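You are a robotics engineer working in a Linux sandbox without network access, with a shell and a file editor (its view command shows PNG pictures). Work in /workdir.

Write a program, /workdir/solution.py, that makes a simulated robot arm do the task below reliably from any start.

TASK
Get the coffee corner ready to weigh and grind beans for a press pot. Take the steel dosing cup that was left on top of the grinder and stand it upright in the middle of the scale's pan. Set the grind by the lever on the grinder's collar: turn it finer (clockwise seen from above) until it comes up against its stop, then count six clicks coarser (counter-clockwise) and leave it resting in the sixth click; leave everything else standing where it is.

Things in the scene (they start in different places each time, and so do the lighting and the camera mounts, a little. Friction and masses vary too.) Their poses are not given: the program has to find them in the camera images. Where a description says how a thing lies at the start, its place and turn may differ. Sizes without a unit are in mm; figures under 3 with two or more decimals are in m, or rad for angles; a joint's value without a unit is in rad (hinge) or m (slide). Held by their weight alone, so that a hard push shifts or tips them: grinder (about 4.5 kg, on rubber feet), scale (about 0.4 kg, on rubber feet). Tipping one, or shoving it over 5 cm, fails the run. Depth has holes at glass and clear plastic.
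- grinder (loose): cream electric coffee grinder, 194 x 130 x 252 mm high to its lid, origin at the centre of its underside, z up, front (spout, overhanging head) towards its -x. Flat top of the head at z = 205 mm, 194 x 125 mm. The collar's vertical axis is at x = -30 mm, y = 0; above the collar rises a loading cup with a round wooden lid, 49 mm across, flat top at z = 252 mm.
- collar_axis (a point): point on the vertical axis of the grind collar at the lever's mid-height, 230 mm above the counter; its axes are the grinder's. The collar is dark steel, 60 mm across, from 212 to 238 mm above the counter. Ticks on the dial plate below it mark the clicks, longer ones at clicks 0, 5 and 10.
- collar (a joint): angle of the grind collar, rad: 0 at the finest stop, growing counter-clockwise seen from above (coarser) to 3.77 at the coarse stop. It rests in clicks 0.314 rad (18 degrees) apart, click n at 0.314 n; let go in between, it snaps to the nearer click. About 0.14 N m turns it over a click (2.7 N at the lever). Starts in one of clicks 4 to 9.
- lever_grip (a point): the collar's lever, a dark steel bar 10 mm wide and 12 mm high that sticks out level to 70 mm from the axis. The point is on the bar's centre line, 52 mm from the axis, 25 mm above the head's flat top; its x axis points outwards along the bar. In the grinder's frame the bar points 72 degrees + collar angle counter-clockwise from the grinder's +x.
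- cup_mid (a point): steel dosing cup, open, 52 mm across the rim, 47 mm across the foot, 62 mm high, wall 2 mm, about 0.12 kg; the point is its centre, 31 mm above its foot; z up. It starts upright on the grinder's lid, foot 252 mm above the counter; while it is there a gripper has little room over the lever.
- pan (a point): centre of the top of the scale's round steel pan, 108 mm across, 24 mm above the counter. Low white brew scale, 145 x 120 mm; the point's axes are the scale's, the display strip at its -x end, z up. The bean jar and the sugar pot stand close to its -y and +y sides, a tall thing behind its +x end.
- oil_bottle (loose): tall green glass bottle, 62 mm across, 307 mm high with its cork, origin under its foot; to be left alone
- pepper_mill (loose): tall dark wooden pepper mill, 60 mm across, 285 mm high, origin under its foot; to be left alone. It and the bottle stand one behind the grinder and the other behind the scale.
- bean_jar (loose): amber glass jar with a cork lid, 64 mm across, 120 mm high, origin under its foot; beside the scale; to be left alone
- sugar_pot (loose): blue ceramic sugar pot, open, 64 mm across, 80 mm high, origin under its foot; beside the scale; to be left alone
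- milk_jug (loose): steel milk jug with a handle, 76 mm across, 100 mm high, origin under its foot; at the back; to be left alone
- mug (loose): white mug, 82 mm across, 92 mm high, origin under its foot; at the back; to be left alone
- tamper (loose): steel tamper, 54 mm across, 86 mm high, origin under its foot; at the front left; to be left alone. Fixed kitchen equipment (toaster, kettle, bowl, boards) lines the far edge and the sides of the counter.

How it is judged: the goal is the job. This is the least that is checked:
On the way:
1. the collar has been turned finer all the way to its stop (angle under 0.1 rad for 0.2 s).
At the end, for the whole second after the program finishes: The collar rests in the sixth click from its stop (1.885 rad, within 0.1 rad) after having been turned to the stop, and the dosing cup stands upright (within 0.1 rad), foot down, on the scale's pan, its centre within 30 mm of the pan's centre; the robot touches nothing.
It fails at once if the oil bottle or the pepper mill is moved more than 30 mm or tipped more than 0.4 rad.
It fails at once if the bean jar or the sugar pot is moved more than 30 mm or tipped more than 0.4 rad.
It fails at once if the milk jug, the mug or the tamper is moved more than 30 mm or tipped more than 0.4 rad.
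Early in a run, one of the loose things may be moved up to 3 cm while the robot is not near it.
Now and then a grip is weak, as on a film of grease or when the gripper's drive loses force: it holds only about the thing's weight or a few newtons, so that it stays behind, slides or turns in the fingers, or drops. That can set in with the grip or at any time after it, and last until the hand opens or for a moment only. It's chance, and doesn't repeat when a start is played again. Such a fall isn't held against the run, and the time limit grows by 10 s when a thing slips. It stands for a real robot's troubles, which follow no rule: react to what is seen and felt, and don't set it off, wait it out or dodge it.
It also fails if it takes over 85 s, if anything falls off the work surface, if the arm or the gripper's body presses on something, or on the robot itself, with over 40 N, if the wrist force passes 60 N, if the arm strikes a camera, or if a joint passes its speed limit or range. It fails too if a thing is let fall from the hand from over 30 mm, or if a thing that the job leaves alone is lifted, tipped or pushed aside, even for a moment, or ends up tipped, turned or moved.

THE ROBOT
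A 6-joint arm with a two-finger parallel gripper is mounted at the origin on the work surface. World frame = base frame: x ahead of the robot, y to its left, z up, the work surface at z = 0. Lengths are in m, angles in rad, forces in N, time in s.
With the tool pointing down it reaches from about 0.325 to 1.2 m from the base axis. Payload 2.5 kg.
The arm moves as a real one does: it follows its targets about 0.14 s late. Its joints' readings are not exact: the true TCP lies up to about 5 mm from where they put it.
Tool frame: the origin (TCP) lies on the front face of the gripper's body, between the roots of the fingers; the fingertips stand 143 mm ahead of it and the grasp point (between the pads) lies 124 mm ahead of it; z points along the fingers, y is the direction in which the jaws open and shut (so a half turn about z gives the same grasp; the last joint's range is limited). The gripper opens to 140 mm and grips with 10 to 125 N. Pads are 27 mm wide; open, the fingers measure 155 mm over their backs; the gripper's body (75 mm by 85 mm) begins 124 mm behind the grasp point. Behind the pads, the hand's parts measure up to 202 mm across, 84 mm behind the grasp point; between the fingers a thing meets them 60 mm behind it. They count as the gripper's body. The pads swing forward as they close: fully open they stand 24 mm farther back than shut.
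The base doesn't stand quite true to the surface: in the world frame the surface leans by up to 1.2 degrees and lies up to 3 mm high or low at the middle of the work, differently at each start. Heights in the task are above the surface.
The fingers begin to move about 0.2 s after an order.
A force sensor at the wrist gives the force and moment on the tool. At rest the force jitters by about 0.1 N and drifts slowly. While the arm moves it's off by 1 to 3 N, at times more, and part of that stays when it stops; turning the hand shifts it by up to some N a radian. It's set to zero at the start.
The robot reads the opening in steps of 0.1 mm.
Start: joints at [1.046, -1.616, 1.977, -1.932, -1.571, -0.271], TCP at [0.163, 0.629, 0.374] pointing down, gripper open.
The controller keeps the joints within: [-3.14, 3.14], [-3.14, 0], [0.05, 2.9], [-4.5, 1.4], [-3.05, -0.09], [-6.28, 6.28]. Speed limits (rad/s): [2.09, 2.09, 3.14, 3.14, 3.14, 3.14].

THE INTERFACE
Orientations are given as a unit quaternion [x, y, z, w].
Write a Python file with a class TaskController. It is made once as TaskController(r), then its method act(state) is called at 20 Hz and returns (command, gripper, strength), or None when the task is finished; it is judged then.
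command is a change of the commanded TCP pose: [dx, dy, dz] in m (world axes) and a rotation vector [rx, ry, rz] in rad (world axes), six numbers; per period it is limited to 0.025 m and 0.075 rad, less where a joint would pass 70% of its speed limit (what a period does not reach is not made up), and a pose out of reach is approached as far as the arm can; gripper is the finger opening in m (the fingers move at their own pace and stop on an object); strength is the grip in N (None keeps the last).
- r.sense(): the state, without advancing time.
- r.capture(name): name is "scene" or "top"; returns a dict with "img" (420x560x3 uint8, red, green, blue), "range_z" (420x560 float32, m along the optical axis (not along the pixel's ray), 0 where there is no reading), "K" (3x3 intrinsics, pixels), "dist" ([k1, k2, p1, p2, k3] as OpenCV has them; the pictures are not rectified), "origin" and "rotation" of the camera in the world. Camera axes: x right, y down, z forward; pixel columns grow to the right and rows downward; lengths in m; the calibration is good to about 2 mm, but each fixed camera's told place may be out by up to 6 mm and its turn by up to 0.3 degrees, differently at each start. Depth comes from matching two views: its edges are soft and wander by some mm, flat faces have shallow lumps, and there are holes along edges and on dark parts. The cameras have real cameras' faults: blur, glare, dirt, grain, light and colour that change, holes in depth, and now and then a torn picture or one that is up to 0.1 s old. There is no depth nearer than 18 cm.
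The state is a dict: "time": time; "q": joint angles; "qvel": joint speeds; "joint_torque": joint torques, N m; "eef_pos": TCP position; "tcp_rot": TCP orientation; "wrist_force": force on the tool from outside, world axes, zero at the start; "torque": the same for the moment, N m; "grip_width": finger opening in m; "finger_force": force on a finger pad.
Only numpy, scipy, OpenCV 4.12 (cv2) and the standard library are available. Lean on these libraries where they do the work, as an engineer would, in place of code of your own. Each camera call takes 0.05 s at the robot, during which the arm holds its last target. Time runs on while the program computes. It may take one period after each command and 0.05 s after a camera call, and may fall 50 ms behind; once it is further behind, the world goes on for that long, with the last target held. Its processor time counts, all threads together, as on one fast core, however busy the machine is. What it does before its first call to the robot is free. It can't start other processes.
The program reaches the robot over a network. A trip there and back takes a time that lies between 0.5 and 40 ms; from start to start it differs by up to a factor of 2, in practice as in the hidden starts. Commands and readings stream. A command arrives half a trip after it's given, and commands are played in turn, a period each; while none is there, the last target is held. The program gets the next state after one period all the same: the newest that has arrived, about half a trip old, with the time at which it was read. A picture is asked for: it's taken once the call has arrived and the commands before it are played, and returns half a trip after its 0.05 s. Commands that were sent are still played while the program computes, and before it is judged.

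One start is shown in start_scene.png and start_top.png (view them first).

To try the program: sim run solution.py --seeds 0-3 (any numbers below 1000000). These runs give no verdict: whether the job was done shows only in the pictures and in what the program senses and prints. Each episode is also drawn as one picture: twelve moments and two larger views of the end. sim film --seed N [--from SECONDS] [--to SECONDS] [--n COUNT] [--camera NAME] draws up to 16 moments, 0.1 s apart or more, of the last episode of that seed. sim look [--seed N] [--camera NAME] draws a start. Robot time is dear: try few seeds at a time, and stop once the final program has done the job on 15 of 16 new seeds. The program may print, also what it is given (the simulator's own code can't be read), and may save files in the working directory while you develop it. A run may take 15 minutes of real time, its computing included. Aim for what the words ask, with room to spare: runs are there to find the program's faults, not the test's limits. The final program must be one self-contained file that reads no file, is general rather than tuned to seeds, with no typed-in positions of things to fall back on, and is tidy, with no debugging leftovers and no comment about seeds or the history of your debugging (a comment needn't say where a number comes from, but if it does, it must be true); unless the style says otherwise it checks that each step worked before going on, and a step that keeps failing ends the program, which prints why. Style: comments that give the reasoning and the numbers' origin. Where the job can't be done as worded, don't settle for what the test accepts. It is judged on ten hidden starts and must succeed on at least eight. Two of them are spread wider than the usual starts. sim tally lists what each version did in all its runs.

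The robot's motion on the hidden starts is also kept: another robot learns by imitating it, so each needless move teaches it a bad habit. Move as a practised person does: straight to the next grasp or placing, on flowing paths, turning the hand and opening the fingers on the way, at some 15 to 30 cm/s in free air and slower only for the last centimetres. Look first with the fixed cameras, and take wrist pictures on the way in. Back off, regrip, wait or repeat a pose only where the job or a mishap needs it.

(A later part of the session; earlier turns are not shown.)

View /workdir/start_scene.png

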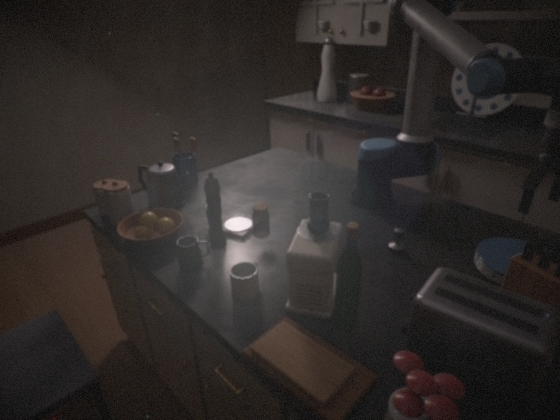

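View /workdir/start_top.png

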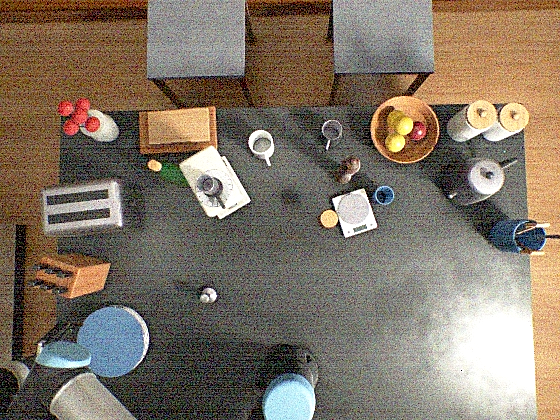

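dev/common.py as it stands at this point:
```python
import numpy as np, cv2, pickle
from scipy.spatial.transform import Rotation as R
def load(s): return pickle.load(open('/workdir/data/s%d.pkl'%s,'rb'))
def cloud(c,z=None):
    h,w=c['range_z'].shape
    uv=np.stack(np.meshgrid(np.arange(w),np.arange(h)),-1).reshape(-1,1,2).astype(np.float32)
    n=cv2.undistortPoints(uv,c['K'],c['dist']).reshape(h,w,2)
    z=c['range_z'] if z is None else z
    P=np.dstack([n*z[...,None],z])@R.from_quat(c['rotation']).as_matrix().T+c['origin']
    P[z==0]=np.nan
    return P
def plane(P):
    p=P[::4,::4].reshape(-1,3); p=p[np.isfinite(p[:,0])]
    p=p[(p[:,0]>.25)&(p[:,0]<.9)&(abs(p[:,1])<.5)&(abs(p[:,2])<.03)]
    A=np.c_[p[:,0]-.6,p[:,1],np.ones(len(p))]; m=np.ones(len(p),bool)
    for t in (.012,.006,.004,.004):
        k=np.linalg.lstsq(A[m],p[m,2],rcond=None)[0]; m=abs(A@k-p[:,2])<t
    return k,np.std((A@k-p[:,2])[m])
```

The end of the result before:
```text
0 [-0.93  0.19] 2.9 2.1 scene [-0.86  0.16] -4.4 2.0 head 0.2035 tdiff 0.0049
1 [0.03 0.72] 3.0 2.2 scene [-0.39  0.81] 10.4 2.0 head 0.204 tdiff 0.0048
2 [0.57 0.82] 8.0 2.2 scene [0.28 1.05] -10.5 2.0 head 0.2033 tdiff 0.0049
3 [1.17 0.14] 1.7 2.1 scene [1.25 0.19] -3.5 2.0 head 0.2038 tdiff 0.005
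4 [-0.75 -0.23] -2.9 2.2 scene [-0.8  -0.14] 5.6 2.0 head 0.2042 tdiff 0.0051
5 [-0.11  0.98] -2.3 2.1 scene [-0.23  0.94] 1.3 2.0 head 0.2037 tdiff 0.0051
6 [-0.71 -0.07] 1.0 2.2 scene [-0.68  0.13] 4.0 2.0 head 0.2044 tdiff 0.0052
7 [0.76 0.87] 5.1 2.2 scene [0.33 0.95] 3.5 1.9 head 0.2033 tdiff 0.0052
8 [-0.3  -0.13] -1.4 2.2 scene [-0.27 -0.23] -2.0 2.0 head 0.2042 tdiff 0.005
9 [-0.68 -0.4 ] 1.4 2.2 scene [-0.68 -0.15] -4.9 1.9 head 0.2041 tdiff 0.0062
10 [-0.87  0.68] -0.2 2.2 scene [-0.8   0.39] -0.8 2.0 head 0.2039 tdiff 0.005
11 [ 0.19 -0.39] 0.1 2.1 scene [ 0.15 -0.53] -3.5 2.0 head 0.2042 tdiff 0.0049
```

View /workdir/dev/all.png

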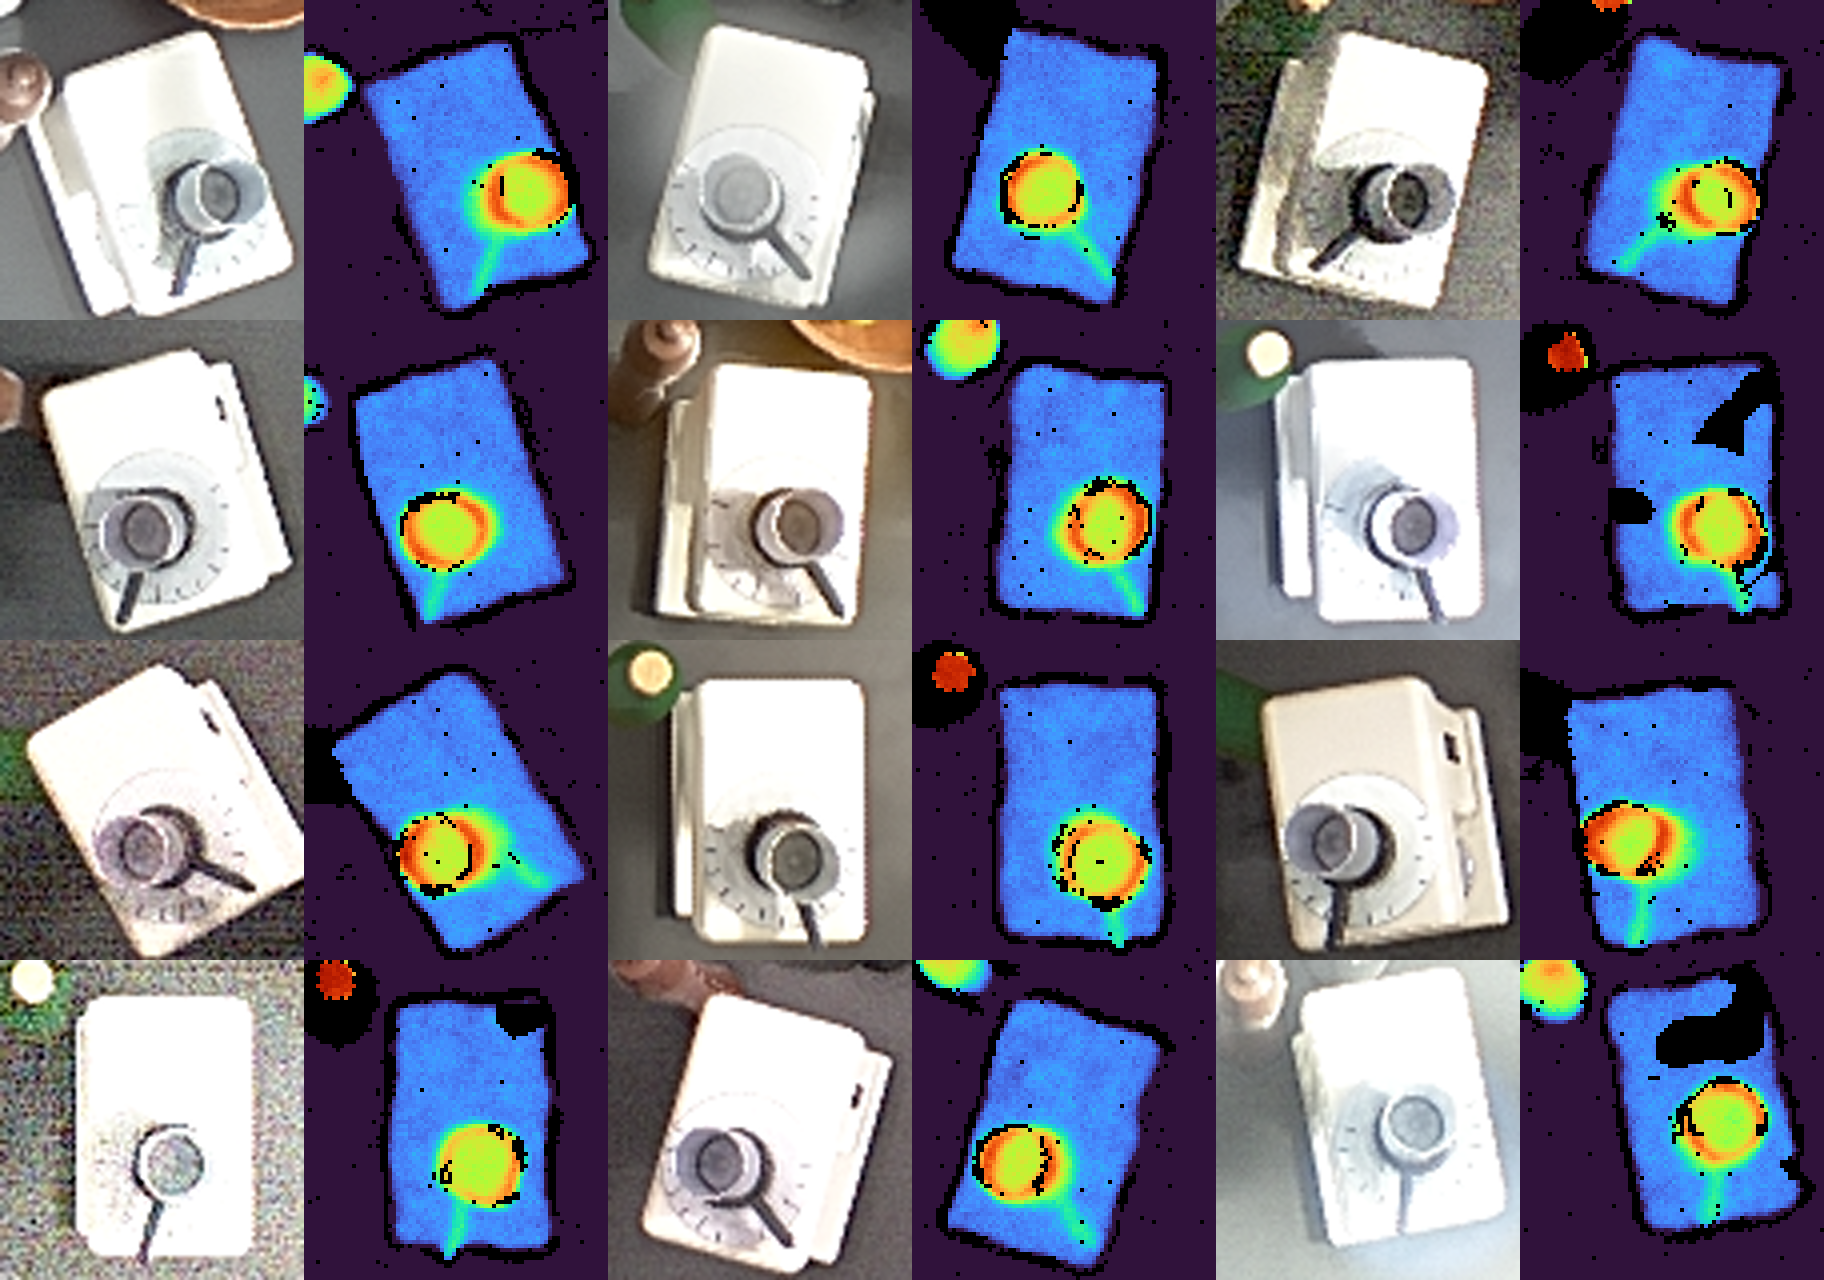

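```bash
cd /workdir; cat > dev/perc.py <<'E'
import numpy as np, cv2
from scipy import ndimage
from scipy.spatial.transform import Rotation as Rot

HEAD_Z=.205; HEAD=(.194,.125); AXIS_X=-.030
CELL=.004; MAP_X=(.26,1.02); MAP_Y=(-.62,.62)
def unit(a): return np.stack([np.cos(a),np.sin(a)],-1)
def rot2(a): return np.array([[np.cos(a),-np.sin(a)],[np.sin(a),np.cos(a)]])
def wrap(a): return (a+np.pi)%(2*np.pi)-np.pi
def lift(xy,z): 
    xy=np.asarray(xy,float); return np.concatenate([xy,np.broadcast_to(np.asarray(z,float)[...,None],xy.shape[:-1]+(1,))],-1)
class Camera:
    def __init__(s,shot):
        s.K,s.dist=shot['K'],shot['dist']; h,w=shot['range_z'].shape
        uv=np.stack(np.meshgrid(np.arange(w),np.arange(h)),-1).reshape(-1,1,2).astype(np.float32)
        n=cv2.undistortPoints(uv,s.K,s.dist).reshape(h,w,2)
        s.rays=np.dstack([n,np.ones((h,w),np.float32)])
        s.R=Rot.from_quat(shot['rotation']).as_matrix(); s.o=np.array(shot['origin'],float)
        p=s.cloud(shot['range_z'])[::4,::4].reshape(-1,3)
        p=p[(p[:,0]>.25)&(p[:,0]<.9)&(abs(p[:,1])<.5)&(abs(p[:,2])<.03)]
        A=np.c_[p[:,0]-.6,p[:,1],np.ones(len(p))]; m=np.ones(len(p),bool)
        for t in (.012,.006,.004,.004):
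            k=np.linalg.lstsq(A[m],p[m,2],rcond=None)[0]; m=abs(A@k-p[:,2])<t
        s.k=k
        s.tilt=Rot.from_rotvec([k[1],-k[0],0]).as_matrix(); mid=np.array([.6,0,0])
        s.o=s.tilt.T@(s.o-mid-[0,0,k[2]])+mid; s.R=s.tilt.T@s.R
    def cloud(s,z):
        z=np.where(z>0,z,np.nan).astype(np.float32)
        return (s.rays*z[...,None])@s.R.T.astype(np.float32)+s.o.astype(np.float32)
    def project(s,P):
        c=(P-s.o)@s.R; x,y=c[...,0]/c[...,2],c[...,1]/c[...,2]; r=x*x+y*y; d=s.dist
        f=1+r*(d[0]+r*(d[1]+r*d[4]))
        return np.stack([s.K[0,0]*x*f+s.K[0,2],s.K[1,1]*y*f+s.K[1,2]],-1)
class View:
    def __init__(s,cam,shots):
        s.cam=cam
        Z=np.array([k['range_z'] for k in shots]); n=(Z>0).sum(0)
        s.z=np.where(n*2>=len(shots),Z.sum(0)/np.maximum(n,1),0)
        s.P=cam.cloud(s.z); s.H=s.P[...,2]
        s.rgb=np.mean([k['img'] for k in shots],0,dtype=np.float32)
        s.grey=cv2.GaussianBlur(s.rgb.mean(2),(0,0),.6)
    def sample(s,im,P):
        uv=s.cam.project(P)
        return ndimage.map_coordinates(im,[uv[...,1],uv[...,0]],order=1,mode='nearest')
E
cat > dev/explore.py <<'E'
import numpy as np, pickle, sys, os
sys.path.insert(0,'/workdir/dev')
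from perc import *
class TaskController:
    def __init__(s,r):
        s.r=r; s.log=[]; s.shots=[]; s.g=s.run()
    def act(s,st):
        s.st=st; s.log.append(st)
        c=next(s.g,None)
        if c is None: pickle.dump((s.log,s.shots),open('/workdir/data/x.pkl','wb'))
        else: s.log[-1]=dict(st,cmd=s.p.copy(),w=s.w)
        return c
    def snap(s):
        s.shots.append((s.st,s.r.capture('top'),s.r.capture('scene')))
    def go(s,p,yaw,w,T):
        R1=Rot.from_euler('z',yaw)*Rot.from_euler('x',np.pi); rv=(R1*s.R.inv()).as_rotvec(); d=np.array(p)-s.p; n=int(T*20); s.w=w
        for i in range(n):
            f=(np.cos(np.pi*i/n)-np.cos(np.pi*(i+1)/n))/2
            s.p=s.p+d*f
            yield np.r_[d*f,rv*f],w,20
        s.R=R1
        for i in range(10): yield np.zeros(6),w,20
        s.snap()
    def run(s):
        s.p=s.st['eef_pos'].copy(); s.R=Rot.from_quat(s.st['tcp_rot']); s.w=.14
        s.snap(); sh=s.shots[0][1]; cam=Camera(sh); v=View(cam,[sh])
        P=v.P[(abs(v.H-.205)<.01)&(abs(v.P[...,1])<.42)&(v.P[...,0]>.35)&(v.P[...,0]<.9)]; c=np.median(P,0)[:2]
        Q=v.P[(v.H>.25)&(np.linalg.norm(v.P[...,:2]-c,axis=-1)<.085)]; c=np.median(Q,0)[:2]; print(c)
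        yield from s.go([c[0]-.1,c[1]+.15,.50],0.8,.14,2.5)
        yield from s.go([c[0],c[1],.48],0,.14,1.5)
        yield from s.go([c[0],c[1],.48],np.pi/2,.14,2)
        yield from s.go([c[0],c[1],.48],np.pi/2,.09,.5)
        yield from s.go([c[0]-.15,c[1],.40],np.pi/2,.052,1.5)
        yield from s.go([c[0]-.15,c[1],.40],np.pi/2,.015,.6)
E
sim run dev/explore.py --seeds 3; ls pics
```

```text
seed 3: ran (13.77 s)
  peaks (forces smoothed over 0.04 s; joint_speed as a share of its limit): {'wrist_N': 35.88, 'joint_speed': 0.39}
  printed:
    [0.4567011 0.1874587]
seed 3 drawn, picture: /workdir/pics/film_13_3.png
1 run
film_13_3.png
look_1.png
```

View /workdir/pics/film_13_3.png

```bash
cd /workdir; cat > dev/v5.py <<'E'
import sys; sys.path.insert(0,'dev')
from common import *
log,shots=pickle.load(open('data/x.pkl','rb'))
for st in log[::4]: print(round(st['time'],2),st['eef_pos'].round(4),(st.get('cmd',0)-st['eef_pos']).round(4),st['wrist_force'].round(1),st['torque'].round(2),st.get('w'),st['grip_width'],st['q'].round(2))
T=[]
for st,t,sc in shots:
    row=[]
    for c in (t,sc):
        p=(st['eef_pos']+[0,0,-.04]-c['origin'])@R.from_quat(c['rotation']).as_matrix(); u,v=(c['K']@p/p[2])[:2].astype(int)
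        u=np.clip(u,70,490); v=np.clip(v,70,350); sl=np.s_[v-70:v+70,u-70:u+70]
        h=cv2.applyColorMap(np.clip(np.nan_to_num(cloud(c)[...,2]-st['eef_pos'][2]+.2)/.4*255,0,255).astype(np.uint8),cv2.COLORMAP_TURBO); h[c['range_z']==0]=0
        im=(255*(c['img'][...,::-1]/255)**.6).astype(np.uint8)
        row+=[cv2.resize(im[sl],None,fx=3,fy=3,interpolation=cv2.INTER_CUBIC),cv2.resize(h[sl],None,fx=3,fy=3,interpolation=0)]
    T.append(np.hstack(row))
cv2.imwrite('dev/all.png',np.vstack(T[:4])); cv2.imwrite('dev/all2.png',np.vstack(T[4:]))
E
python3 dev/v5.py
```

View /workdir/dev/all.png

View /workdir/dev/all2.png

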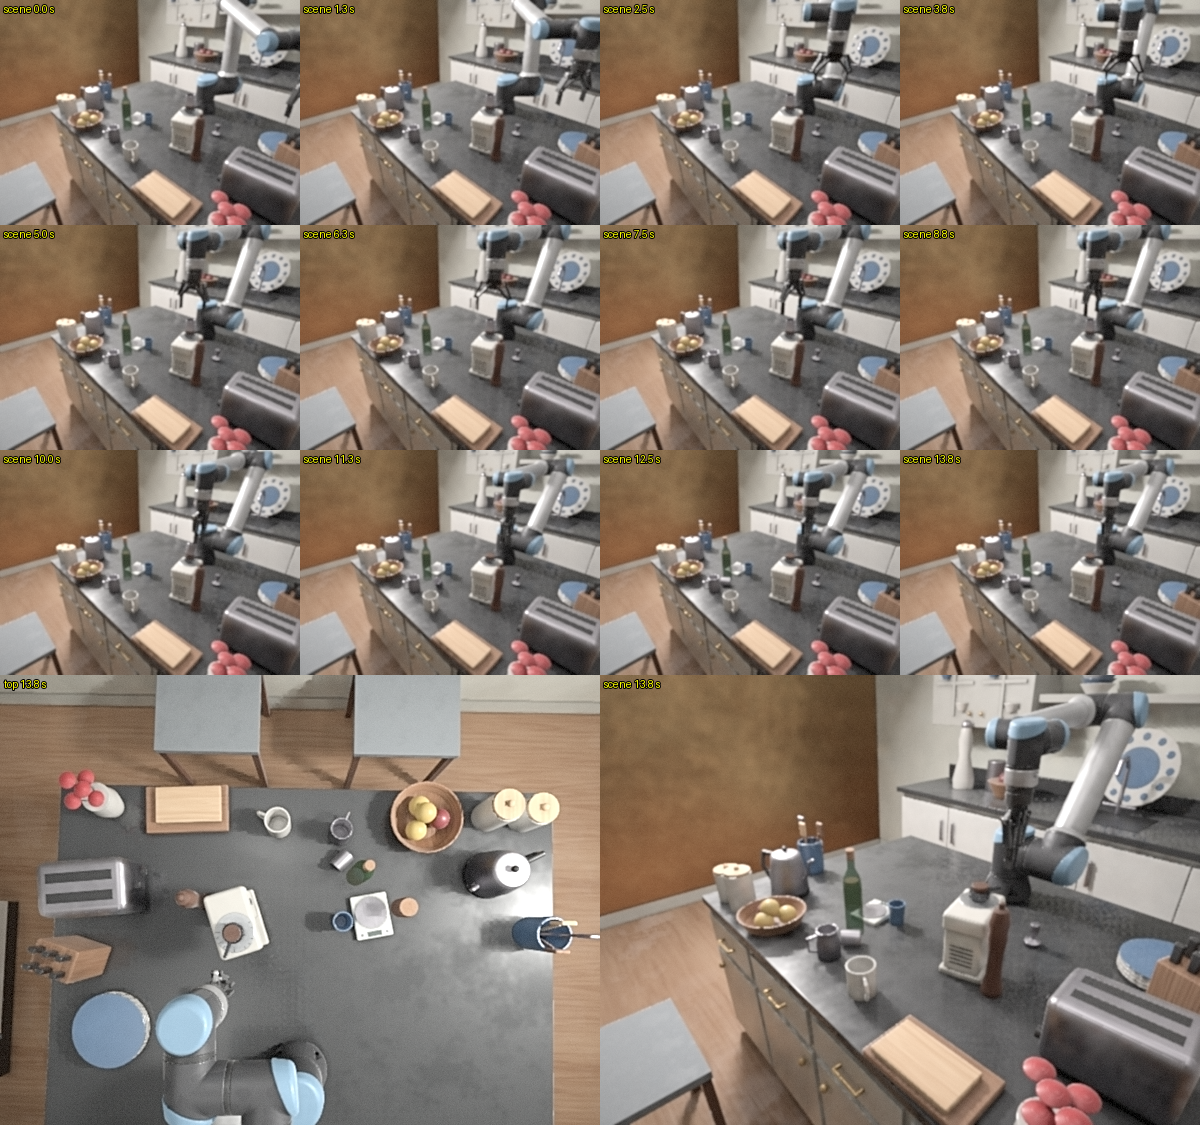

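```text
0.0 [0.1632 0.6292 0.3743] [ 0.0002 -0.0003  0.0001] [0. 0. 0.] [-0.  0.  0.] 0.14 0.14 [ 1.05 -1.62  1.98 -1.93 -1.57 -0.27]
0.33 [0.1638 0.6282 0.3747] [ 0.0041 -0.0062  0.0027] [-0.5  0.2 -0.7] [0.04 0.03 0.01] 0.14 0.14 [ 1.04 -1.62  1.98 -1.93 -1.57 -0.27]
0.53 [0.1688 0.6208 0.3779] [ 0.0095 -0.0143  0.0062] [-0.4 -0.1 -0.1] [ 0.05  0.04 -0.  ] 0.14 0.14 [ 1.03 -1.63  1.98 -1.92 -1.57 -0.27]
0.72 [0.1794 0.6049 0.3848] [ 0.0143 -0.0217  0.0094] [-0.3  1.2 -0.3] [0.04 0.03 0.  ] 0.14 0.14 [ 1.   -1.66  1.99 -1.91 -1.57 -0.27]
0.93 [0.1951 0.5814 0.3949] [ 0.0183 -0.0278  0.0119] [-0.4  0.4 -0.4] [ 0.03  0.02 -0.01] 0.14 0.14 [ 0.96 -1.69  2.01 -1.89 -1.57 -0.27]
1.12 [0.2149 0.5517 0.4078] [ 0.021  -0.0321  0.0137] [-0.   0.1 -1.3] [ 0.02  0.02 -0.01] 0.14 0.14 [ 0.9  -1.74  2.02 -1.86 -1.57 -0.28]
1.32 [0.2375 0.5177 0.4225] [ 0.0225 -0.0344  0.0147] [-0.1 -0.2  0.3] [ 0.01  0.01 -0.  ] 0.14 0.14 [ 0.83 -1.79  2.03 -1.82 -1.57 -0.29]
1.52 [0.2615 0.4816 0.438 ] [ 0.0225 -0.0346  0.0147] [-0.9 -1.3 -0.6] [-0.01  0.    0.  ] 0.14 0.14 [ 0.75 -1.83  2.04 -1.78 -1.57 -0.31]
1.73 [0.2854 0.4456 0.4536] [ 0.0212 -0.0325  0.0139] [ 1.7 -0.7  1.1] [-0.02 -0.    0.  ] 0.14 0.14 [ 0.67 -1.87  2.04 -1.74 -1.57 -0.33]
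1.93 [0.3077 0.4119 0.468 ] [ 0.0185 -0.0284  0.0121] [ 0.6 -1.1 -0.8] [-0.04 -0.02 -0.01] 0.14 0.14 [ 0.58 -1.91  2.04 -1.7  -1.57 -0.35]
2.12 [0.327  0.3827 0.4806] [ 0.0147 -0.0226  0.0096] [-0.1 -0.5  0.7] [-0.04 -0.02 -0.  ] 0.14 0.14 [ 0.51 -1.93  2.03 -1.67 -1.57 -0.37]
2.33 [0.342  0.3599 0.4904] [ 0.0099 -0.0153  0.0065] [ 1.  -0.2  0.1] [-0.04 -0.01 -0.  ] 0.14 0.14 [ 0.45 -1.95  2.02 -1.65 -1.57 -0.39]
2.52 [0.352  0.3448 0.4969] [ 0.0046 -0.007   0.003 ] [-0.4 -0.6  0.1] [-0.06 -0.02 -0.  ] 0.14 0.14 [ 0.41 -1.95  2.02 -1.63 -1.57 -0.4 ]
2.73 [0.3562 0.3383 0.4997] [ 0.0005 -0.0009  0.0003] [ 0.4 -0.2 -0.3] [-0.04 -0.01 -0.  ] 0.14 0.14 [ 0.4  -1.96  2.01 -1.63 -1.57 -0.4 ]
2.92 [0.3567 0.3375 0.5   ] [ 0. -0.  0.] [ 0.  -0.4 -0.3] [-0.01  0.   -0.  ] 0.14 0.14 [ 0.4  -1.96  2.01 -1.63 -1.57 -0.4 ]
3.12 [0.3567 0.3375 0.5   ] [ 0.0003 -0.0004 -0.0001] [ 0.  -0.1 -0.2] [-0.01  0.01 -0.  ] 0.14 0.14 [ 0.4  -1.96  2.01 -1.63 -1.57 -0.4 ]
3.45 [0.3576 0.3361 0.4998] [ 0.0058 -0.0087 -0.0012] [-0.8  0.4 -0.2] [0.06 0.05 0.  ] 0.14 0.14 [ 0.39 -1.96  2.01 -1.63 -1.57 -0.4 ]
3.65 [0.3645 0.3258 0.4985] [ 0.0128 -0.0192 -0.0026] [ 0.1 -0.1  0.2] [0.06 0.06 0.01] 0.14 0.14 [ 0.37 -1.96  2.02 -1.63 -1.57 -0.37]
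3.85 [0.3787 0.3047 0.4957] [ 0.0176 -0.0267 -0.0036] [-0.6 -0.3 -0.2] [0.04 0.04 0.  ] 0.14 0.14 [ 0.31 -1.97  2.03 -1.63 -1.57 -0.31]
4.05 [0.3976 0.2764 0.4919] [ 0.0195 -0.0295 -0.0039] [-0.3 -0.5  0.6] [ 0.01  0.03 -0.01] 0.14 0.14 [ 0.24 -1.97  2.03 -1.64 -1.57 -0.23]
4.25 [0.4182 0.2457 0.4878] [ 0.0179 -0.0273 -0.0036] [ 0.5 -1.  -0.2] [-0.02  0.   -0.  ] 0.14 0.14 [ 0.16 -1.97  2.04 -1.64 -1.57 -0.15]
4.45 [0.4367 0.2178 0.484 ] [ 0.0133 -0.0203 -0.0027] [-0.6 -0.5  0.5] [-0.05 -0.02  0.  ] 0.14 0.14 [ 0.1  -1.96  2.04 -1.65 -1.57 -0.06]
4.65 [0.45   0.1977 0.4813] [ 0.0064 -0.0098 -0.0013] [ 0.4 -0.5  0.1] [-0.07 -0.04 -0.  ] 0.14 0.14 [ 0.05 -1.95  2.04 -1.66 -1.57 -0.  ]
4.85 [0.4559 0.1886 0.4801] [ 0.0008 -0.0012 -0.0001] [-0.  -0.  -0.9] [-0.05 -0.03 -0.  ] 0.14 0.14 [ 0.03 -1.95  2.04 -1.66 -1.57  0.03]
5.05 [0.4567 0.1875 0.48  ] [ 0.     -0.0001  0.    ] [-0.1 -0.3 -0.5] [-0.    0.01  0.  ] 0.14 0.14 [ 0.03 -1.95  2.04 -1.66 -1.57  0.03]
5.25 [0.4567 0.1875 0.48  ] [ 0. -0.  0.] [-0.2 -0.2 -0.4] [ 0.    0.01 -0.  ] 0.14 0.14 [ 0.03 -1.95  2.04 -1.66 -1.57  0.03]
5.58 [0.4567 0.1875 0.48  ] [-0.  0.  0.] [ 0.1 -0.2 -0.2] [ 0.01  0.01 -0.01] 0.14 0.14 [ 0.03 -1.95  2.04 -1.66 -1.57  0.02]
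5.78 [0.4567 0.1875 0.48  ] [-0.  0.  0.] [ 0.4 -0.4 -0.3] [0.   0.01 0.  ] 0.14 0.14 [ 0.03 -1.95  2.04 -1.66 -1.57 -0.04]
5.97 [0.4567 0.1875 0.48  ] [-0.  0.  0.] [ 0.3  0.4 -0.2] [ 0.    0.01 -0.  ] 0.14 0.14 [ 0.03 -1.95  2.04 -1.66 -1.57 -0.17]
6.17 [0.4567 0.1875 0.48  ] [-0.  0.  0.] [-0.4 -1.  -0.2] [-0.  0.  0.] 0.14 0.14 [ 0.03 -1.95  2.04 -1.66 -1.57 -0.36]
6.38 [0.4567 0.1875 0.48  ] [-0.  0. -0.] [-0.3  0.4 -1.1] [0.01 0.02 0.  ] 0.14 0.14 [ 0.03 -1.95  2.04 -1.66 -1.57 -0.59]
6.58 [0.4567 0.1875 0.48  ] [-0. -0. -0.] [-0.2  0.2  0.2] [0.   0.01 0.01] 0.14 0.14 [ 0.03 -1.95  2.04 -1.66 -1.57 -0.83]
6.78 [0.4567 0.1875 0.48  ] [-0.  0.  0.] [ 0.6  0.7 -0.1] [0.   0.01 0.01] 0.14 0.14 [ 0.03 -1.95  2.04 -1.66 -1.57 -1.07]
6.97 [0.4567 0.1875 0.48  ] [-0.  0.  0.] [ 0.2  0.4 -0.3] [0.01 0.01 0.01] 0.14 0.14 [ 0.03 -1.95  2.04 -1.66 -1.57 -1.27]
7.17 [0.4567 0.1875 0.48  ] [-0.  0.  0.] [-0.6 -0.3 -0.6] [-0.    0.01  0.01] 0.14 0.14 [ 0.03 -1.95  2.04 -1.66 -1.57 -1.43]
7.38 [0.4567 0.1875 0.48  ] [-0.  0. -0.] [-0.4 -0.1 -0.1] [0.   0.01 0.01] 0.14 0.14 [ 0.03 -1.95  2.04 -1.66 -1.57 -1.52]
7.58 [0.4567 0.1875 0.48  ] [-0.  0.  0.] [-0.1 -0.1 -0.4] [-0.    0.02 -0.01] 0.14 0.14 [ 0.03 -1.95  2.04 -1.66 -1.57 -1.54]
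7.78 [0.4567 0.1875 0.48  ] [-0.  0. -0.] [-0.  -0.3 -0.4] [ 0.    0.01 -0.  ] 0.14 0.14 [ 0.03 -1.95  2.04 -1.66 -1.57 -1.54]
8.1 [0.4567 0.1875 0.48  ] [-0.  0. -0.] [ 0.  -0.1 -0.4] [-0.01  0.02 -0.  ] 0.09 0.14 [ 0.03 -1.95  2.04 -1.66 -1.57 -1.54]
8.3 [0.4567 0.1875 0.48  ] [-0.  0. -0.] [-0.1 -0.  -0.6] [-0.  0. -0.] 0.09 0.1198 [ 0.03 -1.95  2.04 -1.66 -1.57 -1.54]
8.5 [0.4567 0.1875 0.48  ] [0. 0. 0.] [-0.2 -0.2 -0.4] [-0.    0.01 -0.  ] 0.09 0.09000000000000001 [ 0.03 -1.95  2.04 -1.66 -1.57 -1.54]
8.7 [0.4567 0.1875 0.48  ] [-0.  0. -0.] [-0.2 -0.1 -0.4] [-0.    0.02  0.01] 0.09 0.09000000000000001 [ 0.03 -1.95  2.04 -1.66 -1.57 -1.54]
8.9 [0.4567 0.1875 0.48  ] [-0.  0. -0.] [-0.1 -0.1 -0.4] [ 0.01  0.01 -0.  ] 0.09 0.09000000000000001 [ 0.03 -1.95  2.04 -1.66 -1.57 -1.54]
9.22 [0.4566 0.1875 0.48  ] [-0.0036 -0.     -0.0019] [ 0.2  0.  -0.3] [ 0.   -0.02 -0.  ] 0.052 0.09000000000000001 [ 0.03 -1.95  2.04 -1.66 -1.57 -1.54]
9.43 [0.4517 0.1875 0.4773] [-0.0142  0.     -0.0076] [-0.1 -0.1  0.1] [ 0.   -0.06 -0.  ] 0.052 0.0697 [ 0.03 -1.96  2.05 -1.67 -1.57 -1.54]
9.62 [0.4356 0.1874 0.4688] [-0.0234  0.     -0.0125] [ 0.1 -0.1  0.5] [-0.   -0.05  0.  ] 0.052 0.052000000000000005 [ 0.03 -1.99  2.08 -1.67 -1.57 -1.54]
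9.82 [0.4103 0.1875 0.4554] [-0.0286  0.     -0.0154] [ 0.1 -0.3  0. ] [-0.   -0.01 -0.  ] 0.052 0.052000000000000005 [ 0.03 -2.03  2.13 -1.67 -1.57 -1.54]
10.03 [0.381  0.1876 0.4421] [-0.0298 -0.0001 -0.0184] [-0.1  0.9  0.9] [ 0.01 -0.08  0.01] 0.052 0.052000000000000005 [ 0.04 -2.09  2.18 -1.67 -1.57 -1.54]
10.22 [0.3501 0.1875 0.4233] [-0.0241 -0.     -0.013 ] [ 0.1 -0.4  0.1] [0.   0.04 0.  ] 0.052 0.052000000000000005 [ 0.04 -2.14  2.24 -1.67 -1.57 -1.53]
10.43 [0.3256 0.1875 0.4102] [-0.0152 -0.     -0.0082] [-1.5 -0.8 -1. ] [-0.    0.07  0.  ] 0.052 0.052000000000000005 [ 0.04 -2.19  2.28 -1.66 -1.57 -1.53]
10.62 [0.3108 0.1875 0.4022] [-0.0041 -0.     -0.0022] [-0.7 -0.5 -1.5] [-0.    0.09 -0.  ] 0.052 0.052000000000000005 [ 0.04 -2.22  2.31 -1.66 -1.57 -1.53]
10.82 [0.307  0.1875 0.4001] [-0.0003 -0.     -0.0001] [-0.3 -0.  -0.1] [ 0.    0.03 -0.  ] 0.052 0.052000000000000005 [ 0.04 -2.23  2.31 -1.66 -1.57 -1.53]
11.03 [0.3067 0.1875 0.4   ] [-0. -0. -0.] [-0.1 -0.1 -0.2] [-0.    0.02  0.  ] 0.052 0.052000000000000005 [ 0.04 -2.23  2.31 -1.66 -1.57 -1.53]
11.35 [0.3067 0.1875 0.4   ] [-0.  0. -0.] [-0.1  0.  -0.2] [0.01 0.02 0.01] 0.015 0.052000000000000005 [ 0.04 -2.23  2.31 -1.66 -1.57 -1.53]
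11.55 [0.3067 0.1875 0.4   ] [-0.  0.  0.] [-0.1 -0.2 -0.3] [-0.01  0.01 -0.  ] 0.015 0.0317 [ 0.04 -2.23  2.31 -1.66 -1.57 -1.53]
11.75 [0.3067 0.1875 0.4   ] [-0.  0.  0.] [-0.2 -0.2 -0.3] [ 0.    0.01 -0.  ] 0.015 0.015000000000000001 [ 0.04 -2.23  2.31 -1.66 -1.57 -1.53]
11.95 [0.3067 0.1875 0.4   ] [-0.  0.  0.] [ 0.  -0.2 -0.4] [ 0.    0.02 -0.  ] 0.015 0.015000000000000001 [ 0.04 -2.23  2.31 -1.66 -1.57 -1.53]
12.15 [0.3067 0.1875 0.4   ] [-0.  0. -0.] [-0.1 -0.1 -0.1] [-0.    0.02  0.  ] 0.015 0.015000000000000001 [ 0.04 -2.23  2.31 -1.66 -1.57 -1.53]
12.35 [0.3067 0.1875 0.4   ] [-0.3067 -0.1875 -0.4   ] [ 0.   0.  -0.2] [-0.  0.  0.] None 0.015000000000000001 [ 0.04 -2.23  2.31 -1.66 -1.57 -1.53]
```

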